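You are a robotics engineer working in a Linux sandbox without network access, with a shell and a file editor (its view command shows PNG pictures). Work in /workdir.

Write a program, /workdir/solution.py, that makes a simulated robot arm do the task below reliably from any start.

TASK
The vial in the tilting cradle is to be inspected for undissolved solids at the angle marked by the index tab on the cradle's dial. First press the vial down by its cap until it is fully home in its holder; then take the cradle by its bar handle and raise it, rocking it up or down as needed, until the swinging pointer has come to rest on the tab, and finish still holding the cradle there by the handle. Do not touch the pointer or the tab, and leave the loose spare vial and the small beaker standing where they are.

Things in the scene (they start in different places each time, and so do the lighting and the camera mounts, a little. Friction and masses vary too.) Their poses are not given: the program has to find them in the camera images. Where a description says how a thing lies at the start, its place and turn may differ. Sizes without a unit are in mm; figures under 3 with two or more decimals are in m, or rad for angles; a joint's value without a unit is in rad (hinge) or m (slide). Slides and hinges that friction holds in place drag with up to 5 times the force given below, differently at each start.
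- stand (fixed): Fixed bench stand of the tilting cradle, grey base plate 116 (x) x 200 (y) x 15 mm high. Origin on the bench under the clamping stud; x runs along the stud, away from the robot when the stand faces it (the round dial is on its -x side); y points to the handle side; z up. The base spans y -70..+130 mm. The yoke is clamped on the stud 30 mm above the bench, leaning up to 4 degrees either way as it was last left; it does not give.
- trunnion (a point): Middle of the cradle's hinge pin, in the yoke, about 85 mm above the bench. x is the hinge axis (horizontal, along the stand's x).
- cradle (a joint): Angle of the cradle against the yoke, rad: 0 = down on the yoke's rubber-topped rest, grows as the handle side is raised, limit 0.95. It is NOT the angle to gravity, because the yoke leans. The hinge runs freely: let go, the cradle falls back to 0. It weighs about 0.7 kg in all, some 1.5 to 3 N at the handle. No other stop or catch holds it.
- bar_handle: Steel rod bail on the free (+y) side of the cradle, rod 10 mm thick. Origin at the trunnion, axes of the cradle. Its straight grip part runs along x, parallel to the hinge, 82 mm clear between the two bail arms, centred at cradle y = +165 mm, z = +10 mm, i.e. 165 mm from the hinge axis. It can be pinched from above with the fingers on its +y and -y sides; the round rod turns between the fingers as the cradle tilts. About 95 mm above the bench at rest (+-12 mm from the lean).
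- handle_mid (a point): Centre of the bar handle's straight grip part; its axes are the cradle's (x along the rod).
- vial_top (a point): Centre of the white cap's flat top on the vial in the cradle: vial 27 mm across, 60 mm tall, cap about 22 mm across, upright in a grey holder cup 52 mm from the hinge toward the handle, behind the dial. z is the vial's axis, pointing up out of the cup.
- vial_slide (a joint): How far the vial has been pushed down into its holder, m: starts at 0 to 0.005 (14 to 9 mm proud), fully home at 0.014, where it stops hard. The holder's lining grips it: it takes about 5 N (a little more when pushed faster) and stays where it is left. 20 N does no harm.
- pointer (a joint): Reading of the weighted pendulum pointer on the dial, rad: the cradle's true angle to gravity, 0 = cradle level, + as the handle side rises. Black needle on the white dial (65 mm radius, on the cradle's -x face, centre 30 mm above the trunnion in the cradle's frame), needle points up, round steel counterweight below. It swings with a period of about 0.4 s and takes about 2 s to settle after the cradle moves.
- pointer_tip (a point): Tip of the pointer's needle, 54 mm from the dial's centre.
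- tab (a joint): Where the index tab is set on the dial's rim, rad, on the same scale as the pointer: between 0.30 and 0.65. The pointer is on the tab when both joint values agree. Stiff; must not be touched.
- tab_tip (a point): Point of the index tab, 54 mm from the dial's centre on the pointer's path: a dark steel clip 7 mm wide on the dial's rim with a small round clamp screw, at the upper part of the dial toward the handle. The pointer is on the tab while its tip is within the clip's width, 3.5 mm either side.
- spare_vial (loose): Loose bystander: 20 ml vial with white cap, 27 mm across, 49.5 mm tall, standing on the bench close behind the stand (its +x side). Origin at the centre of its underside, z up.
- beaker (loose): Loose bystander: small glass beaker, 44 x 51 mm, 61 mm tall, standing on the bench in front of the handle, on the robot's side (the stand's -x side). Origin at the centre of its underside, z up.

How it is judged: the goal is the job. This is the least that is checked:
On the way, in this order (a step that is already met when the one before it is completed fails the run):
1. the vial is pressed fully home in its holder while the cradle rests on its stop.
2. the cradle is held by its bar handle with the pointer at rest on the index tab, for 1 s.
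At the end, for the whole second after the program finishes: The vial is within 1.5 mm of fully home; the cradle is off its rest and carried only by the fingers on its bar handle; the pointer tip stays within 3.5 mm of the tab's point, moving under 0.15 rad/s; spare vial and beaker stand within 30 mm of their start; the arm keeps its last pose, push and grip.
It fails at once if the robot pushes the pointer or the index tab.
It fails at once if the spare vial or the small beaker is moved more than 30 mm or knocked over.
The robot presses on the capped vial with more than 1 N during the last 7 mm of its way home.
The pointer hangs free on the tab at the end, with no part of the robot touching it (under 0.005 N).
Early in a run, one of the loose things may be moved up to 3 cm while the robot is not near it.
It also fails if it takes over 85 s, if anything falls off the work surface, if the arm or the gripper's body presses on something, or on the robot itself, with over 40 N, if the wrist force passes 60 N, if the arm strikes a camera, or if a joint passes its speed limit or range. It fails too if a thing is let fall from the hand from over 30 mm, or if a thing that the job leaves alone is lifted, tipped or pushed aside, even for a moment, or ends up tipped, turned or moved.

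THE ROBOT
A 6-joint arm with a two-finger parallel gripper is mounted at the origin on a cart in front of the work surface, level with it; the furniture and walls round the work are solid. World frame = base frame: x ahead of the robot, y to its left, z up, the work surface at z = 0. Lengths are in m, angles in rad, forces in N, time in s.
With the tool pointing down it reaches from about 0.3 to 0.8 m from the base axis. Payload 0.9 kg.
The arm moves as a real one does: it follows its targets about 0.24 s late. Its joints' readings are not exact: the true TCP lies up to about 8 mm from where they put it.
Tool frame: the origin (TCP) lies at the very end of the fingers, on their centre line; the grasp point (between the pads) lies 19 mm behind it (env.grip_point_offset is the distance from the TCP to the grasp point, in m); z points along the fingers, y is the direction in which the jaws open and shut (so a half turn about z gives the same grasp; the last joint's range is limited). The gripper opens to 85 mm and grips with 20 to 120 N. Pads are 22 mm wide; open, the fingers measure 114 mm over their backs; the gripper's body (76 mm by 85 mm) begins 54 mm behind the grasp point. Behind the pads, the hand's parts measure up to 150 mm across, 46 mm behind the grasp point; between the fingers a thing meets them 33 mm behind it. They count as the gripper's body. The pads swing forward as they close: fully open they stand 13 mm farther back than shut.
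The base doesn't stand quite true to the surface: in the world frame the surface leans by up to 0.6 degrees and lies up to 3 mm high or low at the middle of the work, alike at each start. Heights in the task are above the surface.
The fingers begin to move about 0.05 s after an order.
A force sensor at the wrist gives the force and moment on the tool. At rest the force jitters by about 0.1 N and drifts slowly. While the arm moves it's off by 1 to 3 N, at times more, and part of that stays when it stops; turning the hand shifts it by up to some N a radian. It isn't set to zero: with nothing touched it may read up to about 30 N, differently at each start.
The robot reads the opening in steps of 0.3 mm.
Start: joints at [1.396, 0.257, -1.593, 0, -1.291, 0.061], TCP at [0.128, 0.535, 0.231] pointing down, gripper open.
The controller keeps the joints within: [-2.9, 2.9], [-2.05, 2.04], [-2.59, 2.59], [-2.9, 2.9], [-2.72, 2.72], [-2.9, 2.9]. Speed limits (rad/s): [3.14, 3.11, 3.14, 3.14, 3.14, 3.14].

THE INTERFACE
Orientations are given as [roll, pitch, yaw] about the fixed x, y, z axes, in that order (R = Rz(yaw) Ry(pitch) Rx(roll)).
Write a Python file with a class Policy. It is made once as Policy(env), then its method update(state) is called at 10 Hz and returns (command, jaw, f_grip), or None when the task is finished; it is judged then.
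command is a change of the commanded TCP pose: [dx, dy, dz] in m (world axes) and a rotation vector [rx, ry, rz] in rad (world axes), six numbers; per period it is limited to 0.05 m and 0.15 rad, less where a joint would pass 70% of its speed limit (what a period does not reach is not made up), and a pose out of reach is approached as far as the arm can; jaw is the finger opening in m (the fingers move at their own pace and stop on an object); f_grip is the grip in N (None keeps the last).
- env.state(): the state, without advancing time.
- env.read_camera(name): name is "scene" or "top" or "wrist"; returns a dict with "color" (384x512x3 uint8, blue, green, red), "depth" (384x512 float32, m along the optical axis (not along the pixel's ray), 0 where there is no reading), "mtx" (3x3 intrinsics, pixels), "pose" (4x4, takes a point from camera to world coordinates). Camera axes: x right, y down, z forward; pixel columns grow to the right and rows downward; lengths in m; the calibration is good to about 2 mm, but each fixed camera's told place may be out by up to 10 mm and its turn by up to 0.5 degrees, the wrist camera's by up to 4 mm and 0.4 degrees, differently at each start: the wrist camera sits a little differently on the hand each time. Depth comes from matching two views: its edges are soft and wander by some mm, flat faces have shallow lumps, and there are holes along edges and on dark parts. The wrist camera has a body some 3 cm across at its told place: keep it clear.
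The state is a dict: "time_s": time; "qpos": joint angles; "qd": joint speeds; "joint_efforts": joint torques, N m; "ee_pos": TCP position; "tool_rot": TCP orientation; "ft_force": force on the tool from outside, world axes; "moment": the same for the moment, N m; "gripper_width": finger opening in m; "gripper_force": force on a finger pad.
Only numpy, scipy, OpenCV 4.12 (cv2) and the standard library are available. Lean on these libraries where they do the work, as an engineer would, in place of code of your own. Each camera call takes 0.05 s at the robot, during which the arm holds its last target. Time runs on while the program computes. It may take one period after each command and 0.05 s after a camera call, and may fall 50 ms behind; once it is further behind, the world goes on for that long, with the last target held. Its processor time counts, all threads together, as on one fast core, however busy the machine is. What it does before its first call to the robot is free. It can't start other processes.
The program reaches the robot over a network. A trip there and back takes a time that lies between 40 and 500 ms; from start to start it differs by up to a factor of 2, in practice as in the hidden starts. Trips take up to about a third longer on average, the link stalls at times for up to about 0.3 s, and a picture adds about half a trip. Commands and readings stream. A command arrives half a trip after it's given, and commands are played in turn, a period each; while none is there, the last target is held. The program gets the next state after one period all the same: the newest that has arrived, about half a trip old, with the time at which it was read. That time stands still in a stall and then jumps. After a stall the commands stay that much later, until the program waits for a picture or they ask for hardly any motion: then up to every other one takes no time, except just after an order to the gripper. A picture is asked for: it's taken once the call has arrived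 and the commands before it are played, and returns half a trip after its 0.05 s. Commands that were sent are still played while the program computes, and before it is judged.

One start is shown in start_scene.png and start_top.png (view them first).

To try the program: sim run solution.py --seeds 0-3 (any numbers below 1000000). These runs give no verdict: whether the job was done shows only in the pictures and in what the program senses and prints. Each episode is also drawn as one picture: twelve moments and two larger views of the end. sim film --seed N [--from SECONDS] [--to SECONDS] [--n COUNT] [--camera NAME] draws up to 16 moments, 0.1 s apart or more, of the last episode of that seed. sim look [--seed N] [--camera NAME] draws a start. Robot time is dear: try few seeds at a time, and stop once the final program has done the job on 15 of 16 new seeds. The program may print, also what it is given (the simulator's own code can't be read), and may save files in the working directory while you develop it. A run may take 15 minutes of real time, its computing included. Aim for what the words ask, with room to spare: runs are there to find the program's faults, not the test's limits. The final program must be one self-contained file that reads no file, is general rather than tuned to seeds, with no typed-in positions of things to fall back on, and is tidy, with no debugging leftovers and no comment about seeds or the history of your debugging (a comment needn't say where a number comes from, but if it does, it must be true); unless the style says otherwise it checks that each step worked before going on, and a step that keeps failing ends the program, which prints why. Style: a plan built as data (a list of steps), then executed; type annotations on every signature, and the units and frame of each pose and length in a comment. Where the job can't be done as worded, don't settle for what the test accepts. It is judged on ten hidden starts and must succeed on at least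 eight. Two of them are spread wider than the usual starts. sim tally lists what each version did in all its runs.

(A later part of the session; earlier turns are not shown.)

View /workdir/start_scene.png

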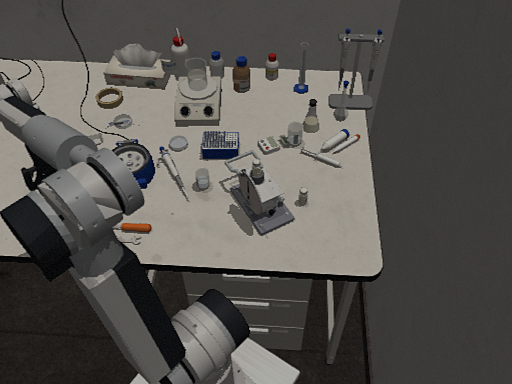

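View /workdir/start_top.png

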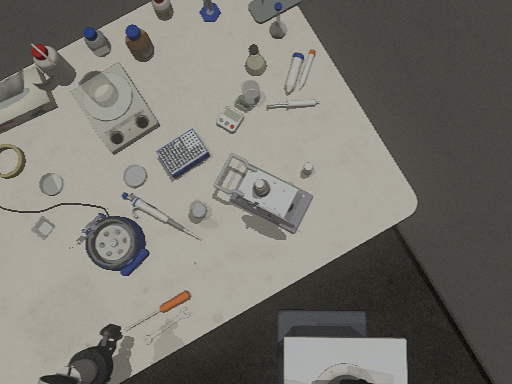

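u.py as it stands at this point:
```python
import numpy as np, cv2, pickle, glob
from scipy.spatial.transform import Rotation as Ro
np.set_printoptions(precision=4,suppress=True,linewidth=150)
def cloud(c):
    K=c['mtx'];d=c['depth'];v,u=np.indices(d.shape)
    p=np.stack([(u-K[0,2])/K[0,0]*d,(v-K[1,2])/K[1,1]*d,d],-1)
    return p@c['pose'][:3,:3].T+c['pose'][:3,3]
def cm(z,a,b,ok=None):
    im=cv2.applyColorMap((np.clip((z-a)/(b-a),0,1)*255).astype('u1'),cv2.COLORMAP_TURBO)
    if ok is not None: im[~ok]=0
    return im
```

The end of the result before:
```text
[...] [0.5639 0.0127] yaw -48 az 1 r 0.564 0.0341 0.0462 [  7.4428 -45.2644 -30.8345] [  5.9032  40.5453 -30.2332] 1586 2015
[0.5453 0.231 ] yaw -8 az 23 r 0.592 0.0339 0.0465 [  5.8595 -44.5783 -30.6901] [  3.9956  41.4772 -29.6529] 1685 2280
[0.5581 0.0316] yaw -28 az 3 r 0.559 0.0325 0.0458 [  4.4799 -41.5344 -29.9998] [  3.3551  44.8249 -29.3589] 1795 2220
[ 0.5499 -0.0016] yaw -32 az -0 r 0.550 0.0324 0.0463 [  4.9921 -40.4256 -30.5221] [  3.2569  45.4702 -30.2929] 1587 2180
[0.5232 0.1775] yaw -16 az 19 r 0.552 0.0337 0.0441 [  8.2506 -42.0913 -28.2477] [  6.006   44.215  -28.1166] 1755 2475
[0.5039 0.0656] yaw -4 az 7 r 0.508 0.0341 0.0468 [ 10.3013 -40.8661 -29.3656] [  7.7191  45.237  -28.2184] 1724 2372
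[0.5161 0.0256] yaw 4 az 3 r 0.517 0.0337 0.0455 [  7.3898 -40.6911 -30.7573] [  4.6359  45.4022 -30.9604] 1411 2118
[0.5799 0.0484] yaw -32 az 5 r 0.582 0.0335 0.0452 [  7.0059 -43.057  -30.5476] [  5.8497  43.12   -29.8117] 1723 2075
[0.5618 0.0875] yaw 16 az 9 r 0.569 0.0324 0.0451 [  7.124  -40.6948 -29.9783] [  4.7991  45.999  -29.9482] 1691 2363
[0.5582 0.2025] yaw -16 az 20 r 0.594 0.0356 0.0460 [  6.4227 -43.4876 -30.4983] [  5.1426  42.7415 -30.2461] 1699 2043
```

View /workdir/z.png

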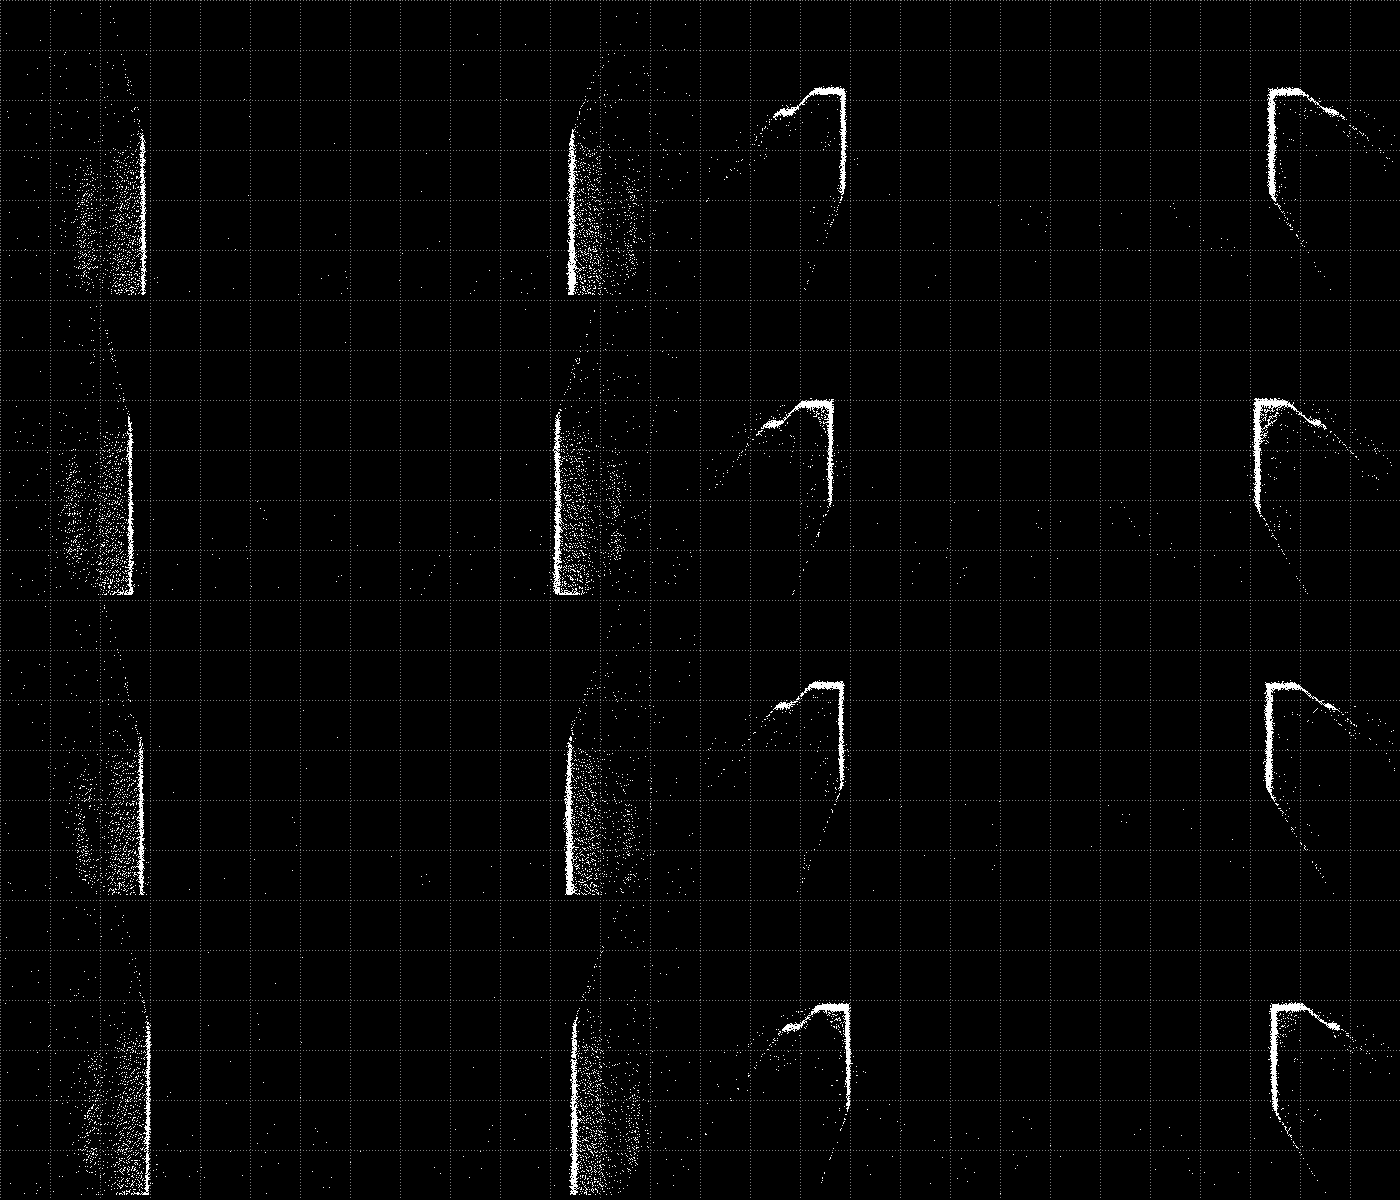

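```bash
cd /workdir; cat > ik.py <<'E'
from u import *
def rz(a):c,s=np.cos(a),np.sin(a);return np.array([[c,-s,0],[s,c,0],[0,0,1]])
def ry(a):c,s=np.cos(a),np.sin(a);return np.array([[c,0,s],[0,1,0],[-s,0,c]])
def rx(a):c,s=np.cos(a),np.sin(a);return np.array([[1,0,0],[0,c,-s],[0,s,c]])
OFF=np.array([[0,0,0],[0,0,.2706],[0,0,.4097],[0,.0126,0],[0,0,.4628],[0,-.0459,0]])
AX=[(rz,1,2),(ry,1,1),(ry,-1,1),(rz,1,2),(ry,-1,1),(rz,1,2)]
LIM=np.array([2.9,2.04,2.59,2.9,2.72,2.9]);Q0=np.array([1.396,0.257,-1.593,0,-1.291,0.061])
def fk(q):
    R=np.eye(3);p=np.zeros(3);ps=[];ws=[]
    for (f,s,i),o,t in zip(AX,OFF,q):
        p=p+R@o;ps.append(p);ws.append(s*R[:,i]);R=R@f(s*t)
    p=p+R@[0,0,.3079];ps=np.array(ps);ws=np.array(ws)
    return p,R@rz(np.pi),np.vstack([np.cross(ws,p-ps).T,ws.T]),ps
def ik(p,R,q):
    for i in range(4):
        a,b,J,_=fk(q);e=np.r_[p-a,Ro.from_matrix(R@b.T).as_rotvec()];q=q+np.linalg.solve(J.T@J+1e-5*np.eye(6),J.T@e)
    return q
def path(p0,R0,p1,R1,q,n=12):
    rv=Ro.from_matrix(R1@R0.T).as_rotvec();qs=[]
    for u in np.arange(1,n+1)/n:
        q=ik(p0+u*(p1-p0),Ro.from_rotvec(u*rv).as_matrix()@R0,q);qs.append(q)
    return np.array(qs)
CR=np.array([[0,-.9628,-.2702],[1,0,0],[0,-.2702,.9628]]);CP=np.array([.0689,-.0076,-.143])
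if __name__=='__main__':
  for roll,tilt,mix in [(0,55,0),(90,40,0),(120,35,0),(135,30,0),(120,30,.3),(135,30,.4),(150,30,.5)]:
    out=[]
    for x in (.38,.45,.55,.66):
      for y in (-.08,.1,.3):
        for psi in np.radians([-65,-40,-15,10,35]):
            o=np.array([x,y,.085]);Z=rz(psi);az=np.arctan2(y,x)
            p0=o+Z@[-.015,.08,.15];R0=Z@rx(np.pi)
            a,b,_,_=fk(Q0);q=path(a,b,p0,R0,Q0,6)[-1]
            R=rz(psi+mix*(az-psi))@ry(-np.radians(tilt))@rz(np.radians(roll))@rx(np.pi)
            cam=o+Z@[-.05,.0,.05]-R@CR@(np.array([0,-.12,1])*.25);p=cam-R@CP
            qs=path(p0,R0,p,R,q)
            out.append(np.r_[x,y,np.degrees(psi),(LIM-abs(qs)).min(0)[[2,3,5]],abs(qs[:,4]).min(),abs(np.diff(qs,axis=0)).max()*12,Z.T@(cam-o),Z.T@(p-o)])
    out=np.array(out);bad=(out[:,3:6].min(1)<.05)|(out[:,6]<.25)
    print(roll,tilt,mix,bad.sum(),out[:,3:7].min(0),out[:,7].max(),out[7,8:]);print(out[bad][:6,:8])
E
python3 ik.py
```

```text
0 55 0 24 [-0.505  -1.3408 -7.1988  0.002 ] 180.5584444797502 [-0.2316  0.      0.2244 -0.154  -0.0076  0.0859]
[[  0.38    -0.08   -40.      -0.178    2.0456   0.4793   1.043    2.0178]
 [  0.38    -0.08   -15.      -0.505    1.8731   0.871    0.9502  13.8242]
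 [  0.38    -0.08    10.      -0.0848   1.9531   0.7776   0.9914   3.4142]
 [  0.38     0.1    -15.      -0.1523   2.0344   0.472    1.0413   1.953 ]
 [  0.38     0.1     10.      -0.4989   1.8512   1.1404   0.9411   9.3837]
 [  0.38     0.1     35.      -0.1076   1.941    0.8277   0.9679   3.5032]]
90 40 0 17 [-0.1338  2.0251 -0.5651  0.383 ] 4.842636959242004 [-0.2099  0.0387  0.2406 -0.1122 -0.0302  0.1359]
[[  0.38    -0.08   -40.      -0.0691   2.1772   2.203    1.2024   1.2723]
 [  0.38    -0.08   -15.      -0.1294   2.4775   1.6914   1.0055   3.9256]
 [  0.38    -0.08    10.       0.0823   2.1961  -0.0661   0.9538   4.7422]
 [  0.38    -0.08    35.       0.2522   2.1736  -0.5651   1.0666   3.6328]
 [  0.38     0.1    -15.      -0.051    2.1724   2.1803   1.2024   1.1934]
 [  0.38     0.1     10.      -0.1338   2.4544   1.8285   1.0102   3.4459]]
120 35 0 15 [-0.0163  2.1906 -0.9053  0.5305] 5.01925139603083 [-0.2085  0.0335  0.2427 -0.0929 -0.0224  0.1491]
[[  0.38    -0.08   -40.       0.0257   2.2726   2.2529   1.208    1.8588]
 [  0.38    -0.08   -15.      -0.0163   2.4989   1.1319   0.9698   4.3193]
 [  0.38    -0.08    10.       0.1267   2.3519  -0.3074   0.9566   4.9699]
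 [  0.38    -0.08    35.       0.2561   2.2569  -0.9053   1.0492   4.0828]
 [  0.38     0.1    -15.       0.0418   2.2656   2.2306   1.2035   1.8068]
 [  0.38     0.1     10.      -0.0163   2.4816   1.2313   0.9661   4.0527]]
135 30 0 12 [ 0.0762  2.3154 -1.0017  0.6624] 4.69507869574182 [-0.1981  0.0273  0.2518 -0.0797 -0.016   0.155 ]
[[ 0.38   -0.08   10.      0.1767  2.4951 -0.3494  0.9874  4.6943]
 [ 0.38   -0.08   35.      0.2766  2.3536 -1.0017  1.0624  4.0832]
 [ 0.38    0.1    35.      0.1763  2.5185 -0.2841  0.9728  4.6951]
 [ 0.45   -0.08   10.      0.2836  2.5313 -0.23    0.8608  4.4105]
 [ 0.45   -0.08   35.      0.3956  2.3517 -0.9     0.9664  3.9362]
 [ 0.45    0.1    35.      0.3016  2.499  -0.3116  0.8648  4.3677]]
120 30 0.3 4 [ 0.069   2.3155 -0.4846  0.6547] 4.337640162715065 [-0.1946  0.0112  0.2558 -0.0802 -0.0274  0.1525]
[[ 0.38   -0.08   35.      0.2563  2.3825 -0.4846  1.0456  3.5818]
 [ 0.45   -0.08   35.      0.3704  2.3938 -0.3809  0.9403  3.4345]
 [ 0.55   -0.08   35.      0.5663  2.4136 -0.2729  0.8628  3.2657]
 [ 0.66   -0.08   35.      0.8208  2.4454 -0.1727  0.8463  3.1108]]
135 30 0.4 9 [ 0.0793  2.3158 -0.599   0.6602] 4.658441990233838 [-0.2005 -0.0038  0.2518 -0.0758 -0.0218  0.155 ]
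[[ 0.38   -0.08   10.      0.1498  2.6205 -0.0365  0.9774  4.6492]
 [ 0.38   -0.08   35.      0.2313  2.4163 -0.599   1.0181  3.8902]
 [ 0.38    0.1    35.      0.1508  2.643   0.0145  0.964   4.6584]
 [ 0.45   -0.08   35.      0.3439  2.4335 -0.5004  0.9102  3.7258]
 [ 0.45    0.1    35.      0.2698  2.6265 -0.0079  0.8418  4.2941]
 [ 0.55   -0.08   35.      0.5394  2.4562 -0.402   0.8256  3.5716]]
150 30 0.5 24 [ 0.0847  2.3169 -2.4384  0.6638] 4.97418073156884 [-0.2032 -0.0207  0.2487 -0.0738 -0.0152  0.1566]
[[  0.38    -0.08    10.       0.1365   2.6506  -0.1542   0.9671   4.9742]
 [  0.38    -0.08    35.       0.2045   2.4656  -0.6938   0.9971   4.2276]
 [  0.38     0.1    -65.       0.246    2.3357  -2.3551   0.9091   4.6617]
 [  0.38     0.1     35.       0.1388   2.6419  -0.1087   0.9553   4.97  ]
 [  0.38     0.3    -65.       0.5216   2.3197  -2.4384   0.8927   4.1693]
 [  0.38     0.3    -40.       0.4133   2.3235  -2.2388   0.8215   4.58  ]]
```

```bash
cd /workdir; cat > geo2.py <<'E'
from u import *
from scipy.optimize import least_squares
log,pics,est=pickle.load(open('d/v_1073.pkl','rb'))
o,a=est;Z=Ro.from_euler('z',a)
def dist(p,g):
    zp,xd,rc,xa=g
    x,y,z=p.T;big=.02
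    rd=np.hypot(y,z-.03);rv=np.hypot(x,y-.052)
    D=np.array([np.where((abs(x)<.032)&(y>-.022)&(y<.08)&(rv>.026),z-zp,big),
     np.where((rd<.058)&(abs(y)>.015),x-xd,big),
     np.where(abs(x)<.036,np.hypot(y-.165,z-.01)-.005,big),
     np.where((y>.13)&(y<.157),np.hypot(abs(x)-xa,z-.01)-.005,big),
     np.where((z>.015)&(z<.032),rv-rc,big),
     np.where((z>.045)&(z<.062),rv-.0135,big)])
    k=abs(D).argmin(0);return D[k,np.arange(len(k))],k
rows=[]
for c,s in pics:
    P=cloud(c)[c['depth']>.15];C=c['color'][c['depth']>.15];Q=Z.inv().apply(P-o);m=(abs(Q[:,0])<.1)&(Q[:,1]>-.1)&(Q[:,1]<.2)&(Q[:,2]<.11)&(Q[:,2]>-.05);Q=Q[m];C=C[m]
    v=np.array([-.014,-.002,0,.04,0,-.01,.009,-.052,.02,.046])
    f=lambda v,Q:Ro.from_rotvec(v[3:6]).inv().apply(Q-v[:3])
    for t in(.006,.003,.002):
        k=abs(dist(f(v,Q),v[6:])[0])<t;v0=v.copy()
        v=least_squares(lambda v:np.r_[dist(f(v,Q[k]),v[6:])[0],(v-v0)*.3],v,loss='cauchy',f_scale=.0007,x_scale=[1]*3+[10]*3+[1]*4).x
    p=f(v,Q);d,k=dist(p,v[6:]);print(v,[(int(((k==i)&(abs(d)<.002)).sum()),round(1e3*d[(k==i)&(abs(d)<.002)].std(),2)) for i in range(6)])
    cap=p[(np.hypot(p[:,0],p[:,1]-.052)<.007)&(p[:,2]>.06)];print('cap',np.median(cap[:,2]))
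    r=[]
    for i,j in((1,0),(1,2),(0,2)):
        im=np.zeros((450,840 if i==1 else 480,3),'u1');
        ii=(300-p[:,j]*3000 if j==2 else 240-p[:,j]*3000).astype(int);jj=(240+p[:,i]*3000).astype(int);m=(ii>=0)&(ii<450)&(jj>=0)&(jj<im.shape[1])
        im[::30,::3]=(0,160,160);im[::3,::30]=(0,160,160);im[:,240]=(0,0,255);im[300 if j==2 else 240]=(0,0,255);im[ii[m],jj[m]]=255;r.append(im)
    rows.append(np.hstack(r))
cv2.imwrite('z.png',np.vstack([rows[0],rows[1],rows[4]]))
E
python3 geo2.py 2>/dev/null
```

View /workdir/z.png

```text
[-0.0145 -0.0015 -0.0003  0.033   0.006  -0.0121  0.0094 -0.0523  0.0206  0.0461] [(4726, np.float64(0.72)), (781, np.float64(0.36)), (772, np.float64(0.71)), (556, np.float64(0.74)), (232, np.float64(0.48)), (214, np.float64(0.37))]
cap 0.0829428420612842
[-0.0151 -0.0031 -0.0009  0.0289  0.0073 -0.0196  0.0099 -0.052   0.0203  0.046 ] [(251, np.float64(0.59)), (9006, np.float64(0.49)), (699, np.float64(0.65)), (610, np.float64(0.73)), (62, np.float64(0.41)), (364, np.float64(0.56))]
cap 0.08305096316215084
[-0.014  -0.0027 -0.0004  0.0354  0.0043 -0.0216  0.0091 -0.0523  0.02    0.0459] [(56, np.float64(0.56)), (10991, np.float64(0.62)), (455, np.float64(0.86)), (540, np.float64(0.78)), (0, np.float64(nan)), (24, np.float64(0.99))]
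cap 0.0826240683778253
[-0.0146 -0.0022 -0.0005  0.0308  0.0051 -0.0151  0.0096 -0.052   0.0208  0.0461] [(3783, np.float64(0.61)), (1503, np.float64(0.3)), (1653, np.float64(0.62)), (1302, np.float64(0.66)), (927, np.float64(0.5)), (752, np.float64(0.48))]
cap 0.08301686625797804
[-0.0152 -0.0022 -0.0008  0.0359  0.0091 -0.0181  0.0103 -0.052   0.0207  0.0459] [(4913, np.float64(0.63)), (2827, np.float64(0.32)), (1360, np.float64(0.62)), (1157, np.float64(0.66)), (752, np.float64(0.43)), (797, np.float64(0.43))]
cap 0.08371656053587896
```

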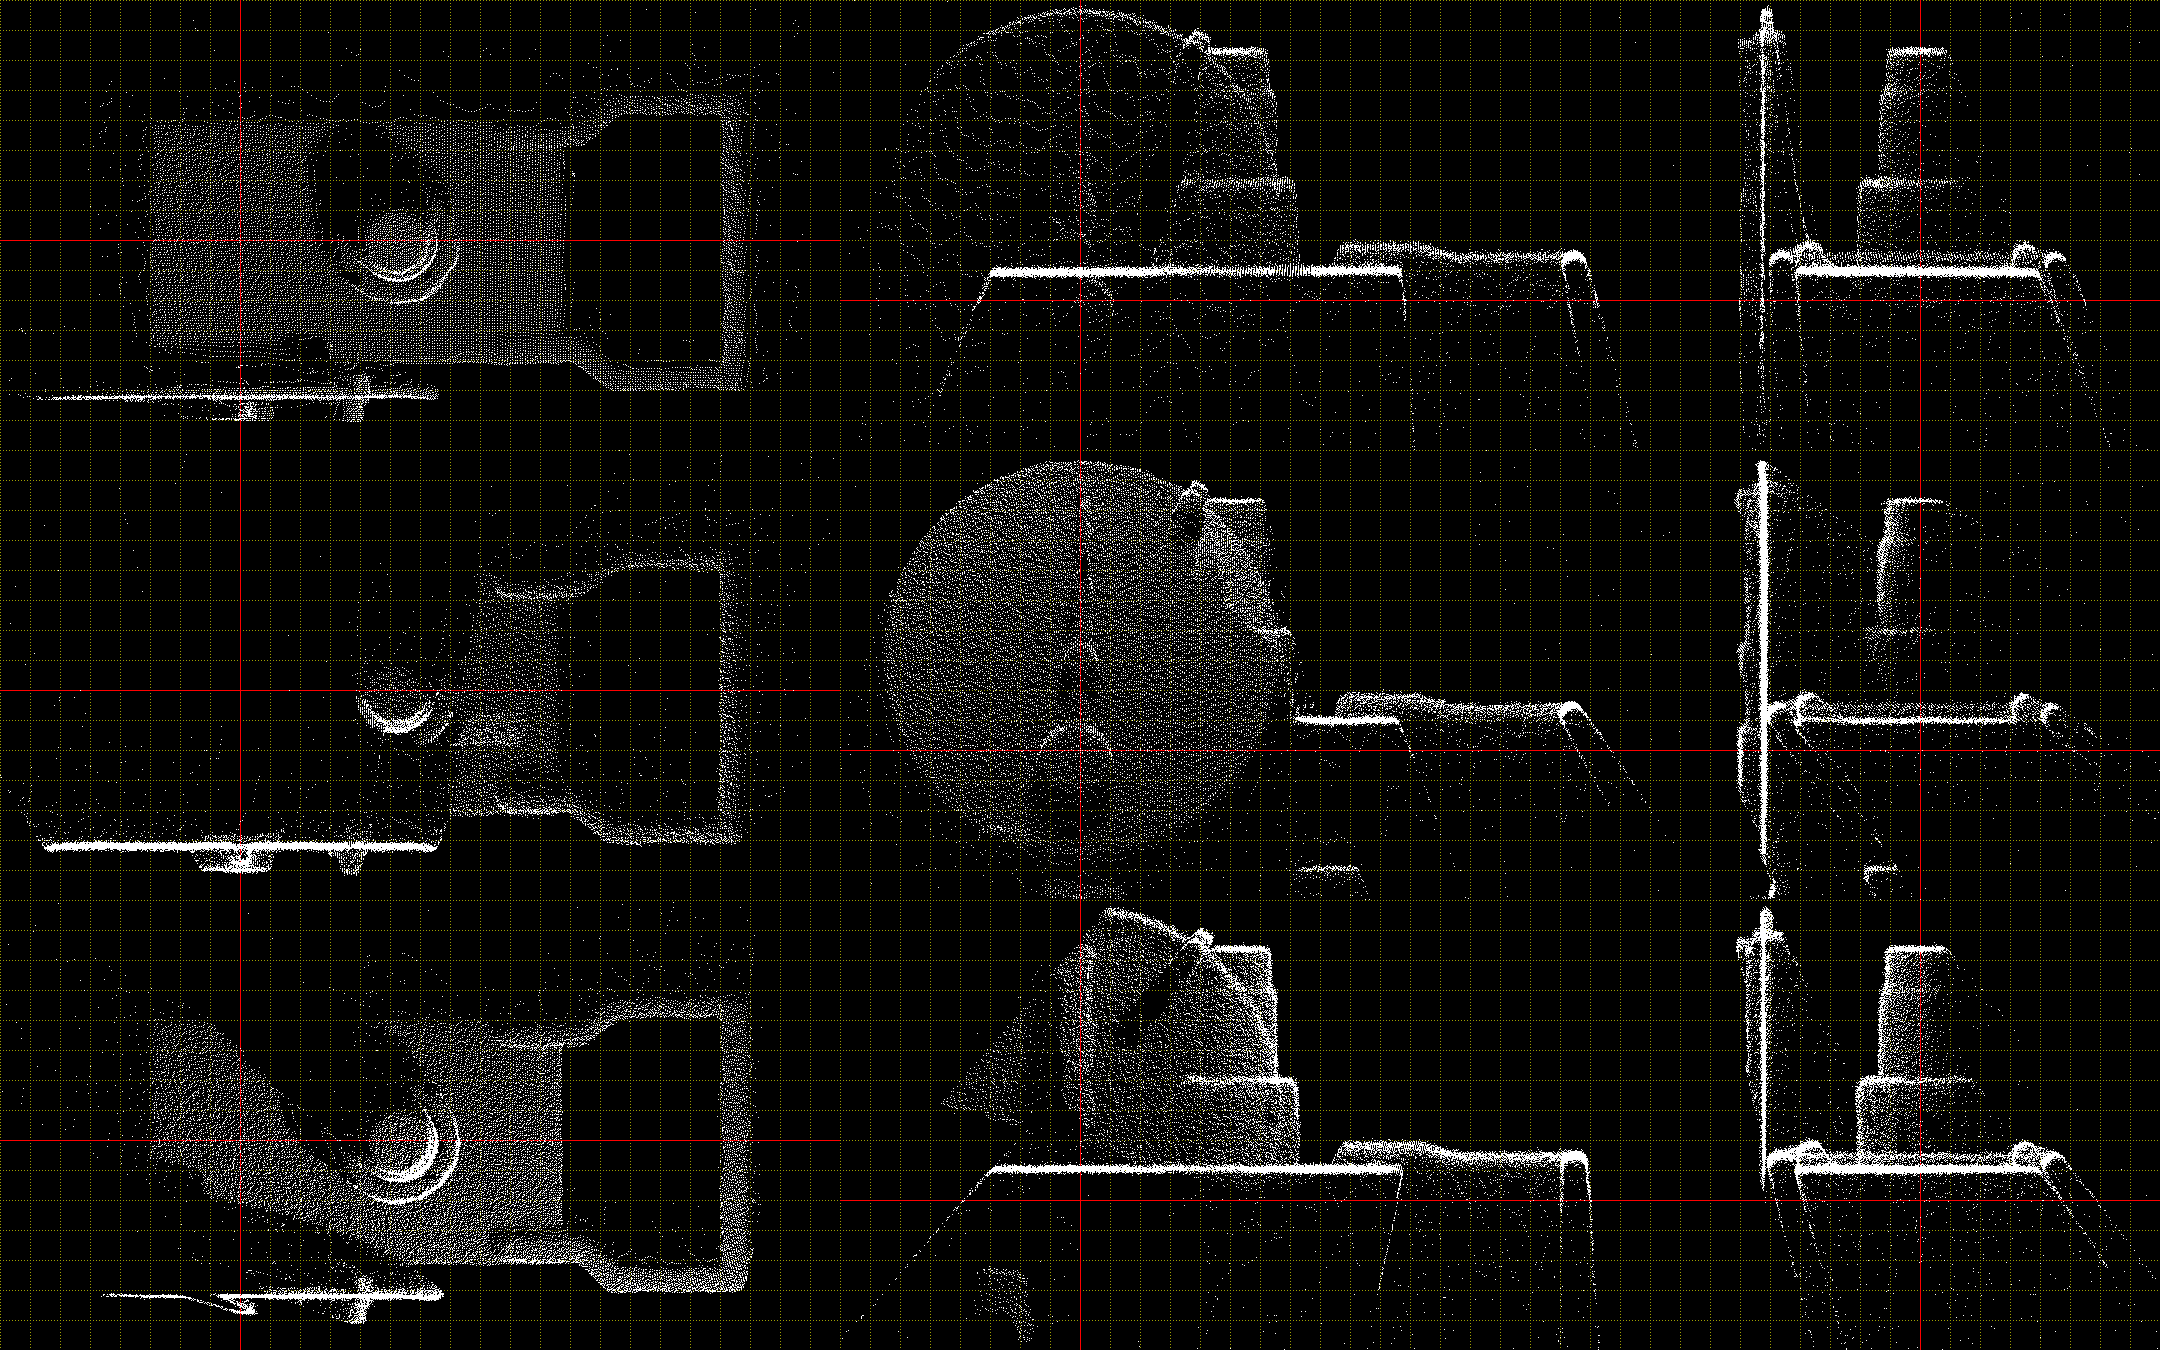

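```bash
cd /workdir; cat > solution.py <<'E'
"""Press the vial home in the tilting cradle, then hold the cradle with its pointer on the tab.

Lengths are in m, angles in rad, forces in N, times in s. A pose is a 4x4 matrix. Frames:
  world   the robot's base frame, z up
  tool    origin at the TCP, z along the fingers, y along the jaws' travel
  cradle  origin at the trunnion, x along the hinge (dial at -x), y to the handle, z along the vial
"""
from dataclasses import dataclass
from typing import Any, Callable, Generator, Optional, Sequence

import cv2
import numpy as np
from scipy.ndimage import map_coordinates
from scipy.spatial import cKDTree
from scipy.spatial.transform import Rotation

Array = np.ndarray
Picture = dict[str, Array]
State = dict[str, Any]
Motion = Generator[Array, None, Any]  # yields one TCP command (world frame) per period

PERIOD = 0.1  # s

# The cradle: m, cradle frame.
TRUNNION_HEIGHT = 0.085  # above the bench
PLATFORM_Z = 0.010
HANDLE = np.array([0.0, 0.165, 0.010])
ROD_RADIUS = 0.005
BAIL_X = 0.046
VIAL_Y = 0.052
CAP_HOME_Z = 0.070
DIAL_Z = 0.030
DIAL_RADIUS = 0.065
DIAL_FRONT_X = -0.052
DIAL_BACK_X = -0.050
NEEDLE_X = -0.056
SCREW_X = -0.060
SCREW_RADIUS = 0.065

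# The hand: m, tool frame.
OPEN_JAW = 0.085
PAD_HALF_WIDTH = 0.011
OPEN_TIP_Z = -0.013


class StepFailed(Exception):
    """A step's own check did not pass."""


def require(condition: bool, reason: str) -> None:
    if not condition:
        raise StepFailed(reason)


# ---------------------------------------------------------------- poses

def pose(position: Sequence[float] = (0.0, 0.0, 0.0),
         rotvec: Sequence[float] = (0.0, 0.0, 0.0)) -> Array:
    """Pose from a position (m) and a rotation vector (rad), both in the parent frame."""
    matrix = np.eye(4)
    matrix[:3, :3] = Rotation.from_rotvec(rotvec).as_matrix()
    matrix[:3, 3] = position
    return matrix


def turn(axis: str, angle: float) -> Array:
    """Pure rotation by angle (rad) about the parent frame's x, y or z axis."""
    return pose(rotvec=angle * np.eye(3)["xyz".index(axis)])


def pointing_down(position: Sequence[float]) -> Array:
    """Tool pose at position (m, parent frame): fingers along -z, jaws along y, camera toward +x."""
    return pose(position, (np.pi, 0.0, 0.0))


def transform(matrix: Array, points: Array) -> Array:
    return points @ matrix[:3, :3].T + matrix[:3, 3]


def difference(start: Array, end: Array) -> Array:
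    """Shift (m) and rotation vector (rad) from one world pose to another, world axes."""
    rotvec = Rotation.from_matrix(end[:3, :3] @ start[:3, :3].T).as_rotvec()
    return np.r_[end[:3, 3] - start[:3, 3], rotvec]


def shifted(start: Array, change: Array) -> Array:
    """The inverse of difference()."""
    end = pose(start[:3, 3] + change[:3], change[3:])
    end[:3, :3] = end[:3, :3] @ start[:3, :3]
    return end


def heading(cradle: Array) -> float:
    """Yaw of the hinge axis (rad) of a cradle pose (world frame)."""
    return float(np.arctan2(cradle[1, 0], cradle[0, 0]))


def tilt(cradle: Array) -> float:
    """Angle (rad) by which the handle side of a cradle pose (world frame) is raised from level."""
    return float(np.arctan2(cradle[2, 1], cradle[2, 2]))


# ---------------------------------------------------------------- vision

def cloud(picture: Picture) -> Array:
    """The picture's valid depth readings as points (m, world frame)."""
    rows, cols = np.nonzero(picture["depth"])
    rays = np.c_[cols, rows, np.ones(len(rows))] @ np.linalg.inv(picture["mtx"]).T
    return transform(picture["pose"], rays * picture["depth"][rows, cols, None])


def brightness(picture: Picture, points: Array) -> Array:
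    """Grey level of the picture at each of the points (m, world frame, shape (..., 3))."""
    pixels = transform(np.linalg.inv(picture["pose"]), points) @ picture["mtx"].T
    grey = cv2.cvtColor(picture["color"], cv2.COLOR_BGR2GRAY).astype(np.float32)
    where = [pixels[..., 1] / pixels[..., 2], pixels[..., 0] / pixels[..., 2]]
    return map_coordinates(grey, where, order=1, mode="nearest")


def above_bench(points: Array) -> Array:
    """The points (m, world frame) with z replaced by the height above the fitted bench plane."""
    reach = np.hypot(points[:, 0], points[:, 1])
    bench = points[(reach > 0.3) & (reach < 0.85) & (np.abs(points[:, 2]) < 0.025)][::7]
    require(len(bench) > 500, "the bench is not in view")
    design, keep = np.c_[bench[:, :2], np.ones(len(bench))], np.ones(len(bench), bool)
    for gate in (0.010, 0.005, 0.004, 0.004):  # m
        plane = np.linalg.lstsq(design[keep], bench[keep, 2], rcond=None)[0]
        keep = np.abs(design @ plane - bench[:, 2]) < gate
    return np.c_[points[:, :2], points[:, 2] - points[:, :2] @ plane[:2] - plane[2]]


def cradle_heights(x: Array, y: Array) -> Array:
    """Rough height (m above the bench) of the stand with a level cradle at x, y (m, cradle frame)."""
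    side = np.abs(x)
    height = np.zeros_like(x)
    height[(side < 0.058) & (y > -0.07) & (y < 0.13)] = 0.015
    bail = (side < 0.052) & (y > 0.11) & (y < 0.171) & ((side > 0.04) | (y > 0.159))
    height[bail | ((side < 0.042) & (y > -0.032) & (y < 0.11))] = TRUNNION_HEIGHT + PLATFORM_Z
    height[np.hypot(x, y - VIAL_Y) < 0.016] = TRUNNION_HEIGHT + CAP_HOME_Z + 0.005
    dial = (np.abs(x - DIAL_FRONT_X) < 0.006) & (np.abs(y) < DIAL_RADIUS)
    height[dial] = TRUNNION_HEIGHT + DIAL_Z + np.sqrt(DIAL_RADIUS ** 2 - y[dial] ** 2)
    return height


def find_cradle(picture: Picture) -> Array:
    """Rough cradle pose (world frame), by matching its height profile to an overhead picture."""
    cell, half = 0.005, 32  # m; cells from the template's middle (the vial) to its edge
    corner, shape = np.array([0.05, -0.6]), (200, 280)  # height map: m, world frame; cells
    points = above_bench(cloud(picture))
    index = np.floor((points[:, :2] - corner) / cell).astype(int)
    inside = np.all((index >= 0) & (index < shape), axis=1)
    heights = np.zeros(shape, np.float32)
    np.maximum.at(heights, tuple(index[inside].T), np.clip(points[inside, 2], 0.0, 0.22))

    u, v = np.mgrid[-half:half + 1, -half:half + 1] * cell
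    matches = []
    for yaw in np.radians(np.arange(-100, 101, 4)):
        x = np.cos(yaw) * u + np.sin(yaw) * v
        y = np.cos(yaw) * v - np.sin(yaw) * u + VIAL_Y
        mask = ((np.abs(x) < 0.08) & (y > -0.08) & (y < 0.185)).astype(np.float32)
        template = cradle_heights(x, y).astype(np.float32)
        cost = cv2.matchTemplate(heights, template, cv2.TM_SQDIFF, mask=mask) / mask.sum()
        matches.append((float(cost.min()), yaw, np.unravel_index(cost.argmin(), cost.shape)))
    cost, yaw, best = min(matches)
    require(cost < 0.04 ** 2, "nothing on the bench looks like the cradle")
    vial = corner + (np.array(best) + half + 0.5) * cell  # m, world frame
    return pose((*vial, TRUNNION_HEIGHT), (0.0, 0.0, yaw)) @ pose((0.0, -VIAL_Y, 0.0))


def tube(start: Sequence[float], end: Sequence[float], radius: float) -> Array:
    """Rows of (point, normal) on a cylinder round the line start-end (m, cradle frame)."""
    line = np.subtract(end, start)
    across = np.linalg.svd(line[None])[2][1:]
    angles = np.linspace(0.0, 2 * np.pi, int(2 * np.pi * radius / 0.001), endpoint=False)
    normals = np.c_[np.cos(angles), np.sin(angles)] @ across
    centres = np.linspace(start, end, int(np.linalg.norm(line) / 0.001))
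    points = (centres[:, None] + radius * normals).reshape(-1, 3)
    return np.c_[points, np.tile(normals, (len(centres), 1))]


def flat(points: Array, normal: Sequence[float]) -> Array:
    """Rows of (point, normal) for points (m, cradle frame) on one flat face."""
    return np.c_[points, np.tile(normal, (len(points), 1))]


def cradle_surfaces() -> dict[str, Array]:
    """The cradle's rigid parts, each as rows of (point, normal), in m in the cradle frame."""
    x, y = np.mgrid[-0.039:0.039:0.001, -0.029:0.106:0.001].reshape(2, -1)
    bare = (np.hypot(x, y - VIAL_Y) > 0.022) & ((y < 0.083) | (np.abs(x) < 0.028))
    platform = np.c_[x, y, np.full_like(x, PLATFORM_Z)][bare]
    y, z = np.mgrid[-0.07:0.07:0.001, -0.07:0.07:0.001].reshape(2, -1)
    disc = np.c_[np.zeros_like(y), y, z + DIAL_Z][np.hypot(y, z) < DIAL_RADIUS - 0.002]
    _, bar_y, bar_z = HANDLE
    return {
        "platform": flat(platform, (0.0, 0.0, 1.0)),
        "dial": np.vstack([flat(disc + (DIAL_FRONT_X, 0.0, 0.0), (-1.0, 0.0, 0.0)),
                           flat(disc + (DIAL_BACK_X, 0.0, 0.0), (1.0, 0.0, 0.0))]),
        "bar": tube((-0.041, bar_y, bar_z), (0.041, bar_y, bar_z), ROD_RADIUS),
        "bail": np.vstack([tube((side, 0.126, bar_z), (side, 0.160, bar_z), ROD_RADIUS)
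                           for side in (-BAIL_X, BAIL_X)]),
        "vial": np.vstack([tube((0.0, VIAL_Y, 0.013), (0.0, VIAL_Y, 0.038), 0.0205),
                           tube((0.0, VIAL_Y, 0.043), (0.0, VIAL_Y, 0.055), 0.0135)]),
    }


def fit_cradle(picture: Picture, guess: Array, slack: float, needs: Sequence[str]) -> Array:
    """Cradle pose (world frame) in a wrist picture, by point-to-plane ICP.

    The guess (world frame) may be out by slack (m); the parts named in needs must be seen.
    """
    surfaces = cradle_surfaces()
    model = np.vstack(list(surfaces.values()))
    part = np.repeat(np.arange(len(surfaces)), [len(rows) for rows in surfaces.values()])
    eye = (np.linalg.inv(guess) @ picture["pose"])[:3, 3]  # m, cradle frame
    facing = np.sum((eye - model[:, :3]) * model[:, 3:], axis=1) > 0.0
    model, part = model[facing], part[facing]
    tree = cKDTree(model[:, :3], balanced_tree=False, compact_nodes=False)

    points = transform(np.linalg.inv(guess), cloud(picture))
    low, high = model[:, :3].min(axis=0) - slack, model[:, :3].max(axis=0) + slack
    points = points[np.all((points > low) & (points < high), axis=1)]
    require(len(points) > 1000, "the cradle is not in view")
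    correction = np.eye(4)
    for gate in np.geomspace(slack, 0.002, 16):  # m
        moved = transform(correction, points[::7 if gate > 0.003 else 2])
        distance, nearest = tree.query(moved, distance_upper_bound=gate)
        moved, nearest = moved[distance < gate], nearest[distance < gate]
        normals = model[nearest, 3:]
        residual = np.sum((moved - model[nearest, :3]) * normals, axis=1)
        counts = np.bincount(part[nearest], minlength=len(surfaces))
        # Small parts count about as much as large ones; stray points count little.
        weight = 1.0 / (1.0 + (residual / (0.4 * gate)) ** 2) / (counts[part[nearest]] + 100.0)
        jacobian = np.c_[normals, np.cross(moved, normals)]
        damping = np.diag([1e-3] * 3 + [1e-5] * 3)
        step = np.linalg.solve(jacobian.T @ (jacobian * weight[:, None]) + damping,
                               -jacobian.T @ (residual * weight))
        correction = pose(step[:3], step[3:]) @ correction
    seen = dict(zip(surfaces, counts))
    for name in needs:
        require(seen[name] > 60, f"the cradle's {name} is not where the fit puts it")
    require(np.std(residual) < 0.001, "the cradle's shape does not fit the picture")
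    return guess @ np.linalg.inv(correction)


def camera_offset(picture: Picture, tool: Array) -> Array:
    """Error (m, tool frame) of the wrist camera's told place, from where it sees the open pads."""
    x, y, z = transform(np.linalg.inv(tool), cloud(picture)).T
    pads = (np.abs(x) < 0.02) & (np.abs(np.abs(y) - OPEN_JAW / 2) < 0.012) & (z > -0.042) & (z < -0.02)
    require(min(np.sum(pads & (y < 0)), np.sum(pads & (y > 0))) > 200, "the finger pads are not in view")
    inner = pads & (np.abs(x) < 0.005)
    dy = (np.median(y[inner & (y < 0)]) + np.median(y[inner & (y > 0)])) / 2
    flank = (np.abs(np.abs(y - dy) - OPEN_JAW / 2 - 0.003) < 0.002) & (x > 0.004) & (x < 0.02)
    dx = np.median(x[flank & pads]) - PAD_HALF_WIDTH
    tips = flank & (np.abs(x - dx - PAD_HALF_WIDTH) < 0.001) & (z > -0.025) & (z < 0.0)
    dz = np.percentile(z[tips], 97) - OPEN_TIP_Z
    return np.array([dx, dy, dz])


def cap_height(picture: Picture, cradle: Array) -> float:
    """Height (m, cradle frame) of the top of the vial's cap, given the cradle pose (world frame)."""
    x, y, z = transform(np.linalg.inv(cradle), cloud(picture)).T
    top = (np.hypot(x, y - VIAL_Y) < 0.007) & (z > CAP_HOME_Z - 0.006) & (z < CAP_HOME_Z + 0.02)
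    require(top.sum() > 40, "the vial's cap is not in view")
    return float(np.median(z[top]))
E
cat > t2.py <<'E'
from u import *
import solution as S,time
for f in sorted(glob.glob('d/s_*')):
    d=pickle.load(open(f,'rb'));t=time.time();T=S.find_cradle(d['top']);t=time.time()-t
    st=d['st'];tool=S.pose(st['ee_pos'],Ro.from_euler('xyz',st['tool_rot']).as_rotvec())
    print(T[:2,3],round(np.degrees(S.heading(T))),round(t,2),S.camera_offset(d['wrist'],tool)*1e3)
    if f=='d/s_3_939.pkl':G=T
log,pics,est=pickle.load(open('d/v_1073.pkl','rb'))
rng=np.random.default_rng(0);ims=[]
for c,s in pics:
    t=time.time();T=S.fit_cradle(c,G,.02,[]);print(T[:3,3],S.heading(T),S.tilt(T),S.cap_height(c,T),time.time()-t)
    e=[]
    for k in range(10):
        try: e.append(S.difference(T,S.fit_cradle(c,T@S.pose(rng.uniform(-.012,.012,3),rng.uniform(-.07,.07,3)*[1,.1,1]),.02,[])))
        except S.StepFailed as x: print(x)
    print(abs(np.array(e)).max(0))
    r=[]
    for x in(-.052,-.056,-.060):
        z,y=np.mgrid[.11:.0:-.00025,-.04:.07:.00025];r.append(S.brightness(c,S.transform(T,np.stack([x+0*y,y,z],-1))))
    ims.append(np.hstack(r))
cv2.imwrite('z.png',np.clip(np.vstack(ims[1:3])*1.6,0,255).astype('u1'))
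E
python3 t2.py
```

View /workdir/z.png

```text
[0.5482 0.0975] -16 0.3 [ 0.7004  1.5077 -6.2022]
[0.5253 0.131 ] -8 0.27 [-1.6926 -1.2212 -3.5319]
[0.5399 0.1934] -32 0.28 [ 1.8961  1.0098 -7.4808]
[0.4231 0.1716] -28 0.28 [-2.4886  2.1342 -3.7835]
[0.5917 0.1666] -12 0.28 [ 0.3338  3.2294 -6.3075]
[0.4675 0.1605] 0 0.29 [-1.2323  2.3214 -5.0735]
[0.4783 0.1666] 12 0.28 [-1.5522  0.5065 -7.5876]
[0.5917 0.0816] -12 0.28 [ 2.7983  0.5316 -7.492 ]
[0.5639 0.0177] -48 0.3 [ 1.3545 -2.32   -7.2703]
[0.5403 0.231 ] -8 0.28 [-0.8963 -1.4396 -5.7214]
[0.5531 0.0316] -28 0.27 [-2.5709  1.6073 -4.2152]
[0.5419 0.0004] -36 0.26 [-1.4995  2.5805 -6.4808]
[0.5182 0.1775] -16 0.26 [ 1.3371  1.3193 -2.3228]
[0.4953 0.061 ] -8 0.27 [ 3.2222  2.2436 -2.9847]
[0.5125 0.0255] 0 0.27 [ 0.5673  2.5209 -7.6771]
[0.5749 0.0484] -32 0.28 [ 0.6735  0.1052 -6.1502]
[0.5618 0.0825] 16 0.26 [ 0.2687  2.8514 -6.4804]
[0.5532 0.1975] -16 0.25 [-0.3344 -0.1789 -5.9446]
[0.5364 0.0052 0.0841] -0.5736722023653208 0.03648859848716958 0.0834201604002609 0.11078023910522461
[0.     0.0001 0.     0.0005 0.0006 0.0008]
[0.5354 0.0036 0.0839] -0.5773750396498428 0.03019349245067699 0.08324249317258405 0.13473129272460938
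[0.0001 0.0001 0.0001 0.0009 0.0008 0.0005]
[0.5352 0.0021 0.0845] -0.5804457726523058 0.028539722261129497 0.08305210633385336 0.1290266513824463
[0.0001 0.0001 0.0001 0.0012 0.0009 0.0007]
[0.5362 0.0047 0.0841] -0.5759864369996747 0.03344884386980194 0.08333198026580917 0.12631535530090332
[0.0001 0.0001 0.     0.0004 0.0005 0.0003]
[0.5358 0.0046 0.0846] -0.5768651893302802 0.03372728301068271 0.08343154522080193 0.14410829544067383
[0.     0.     0.     0.0004 0.0007 0.0004]
```

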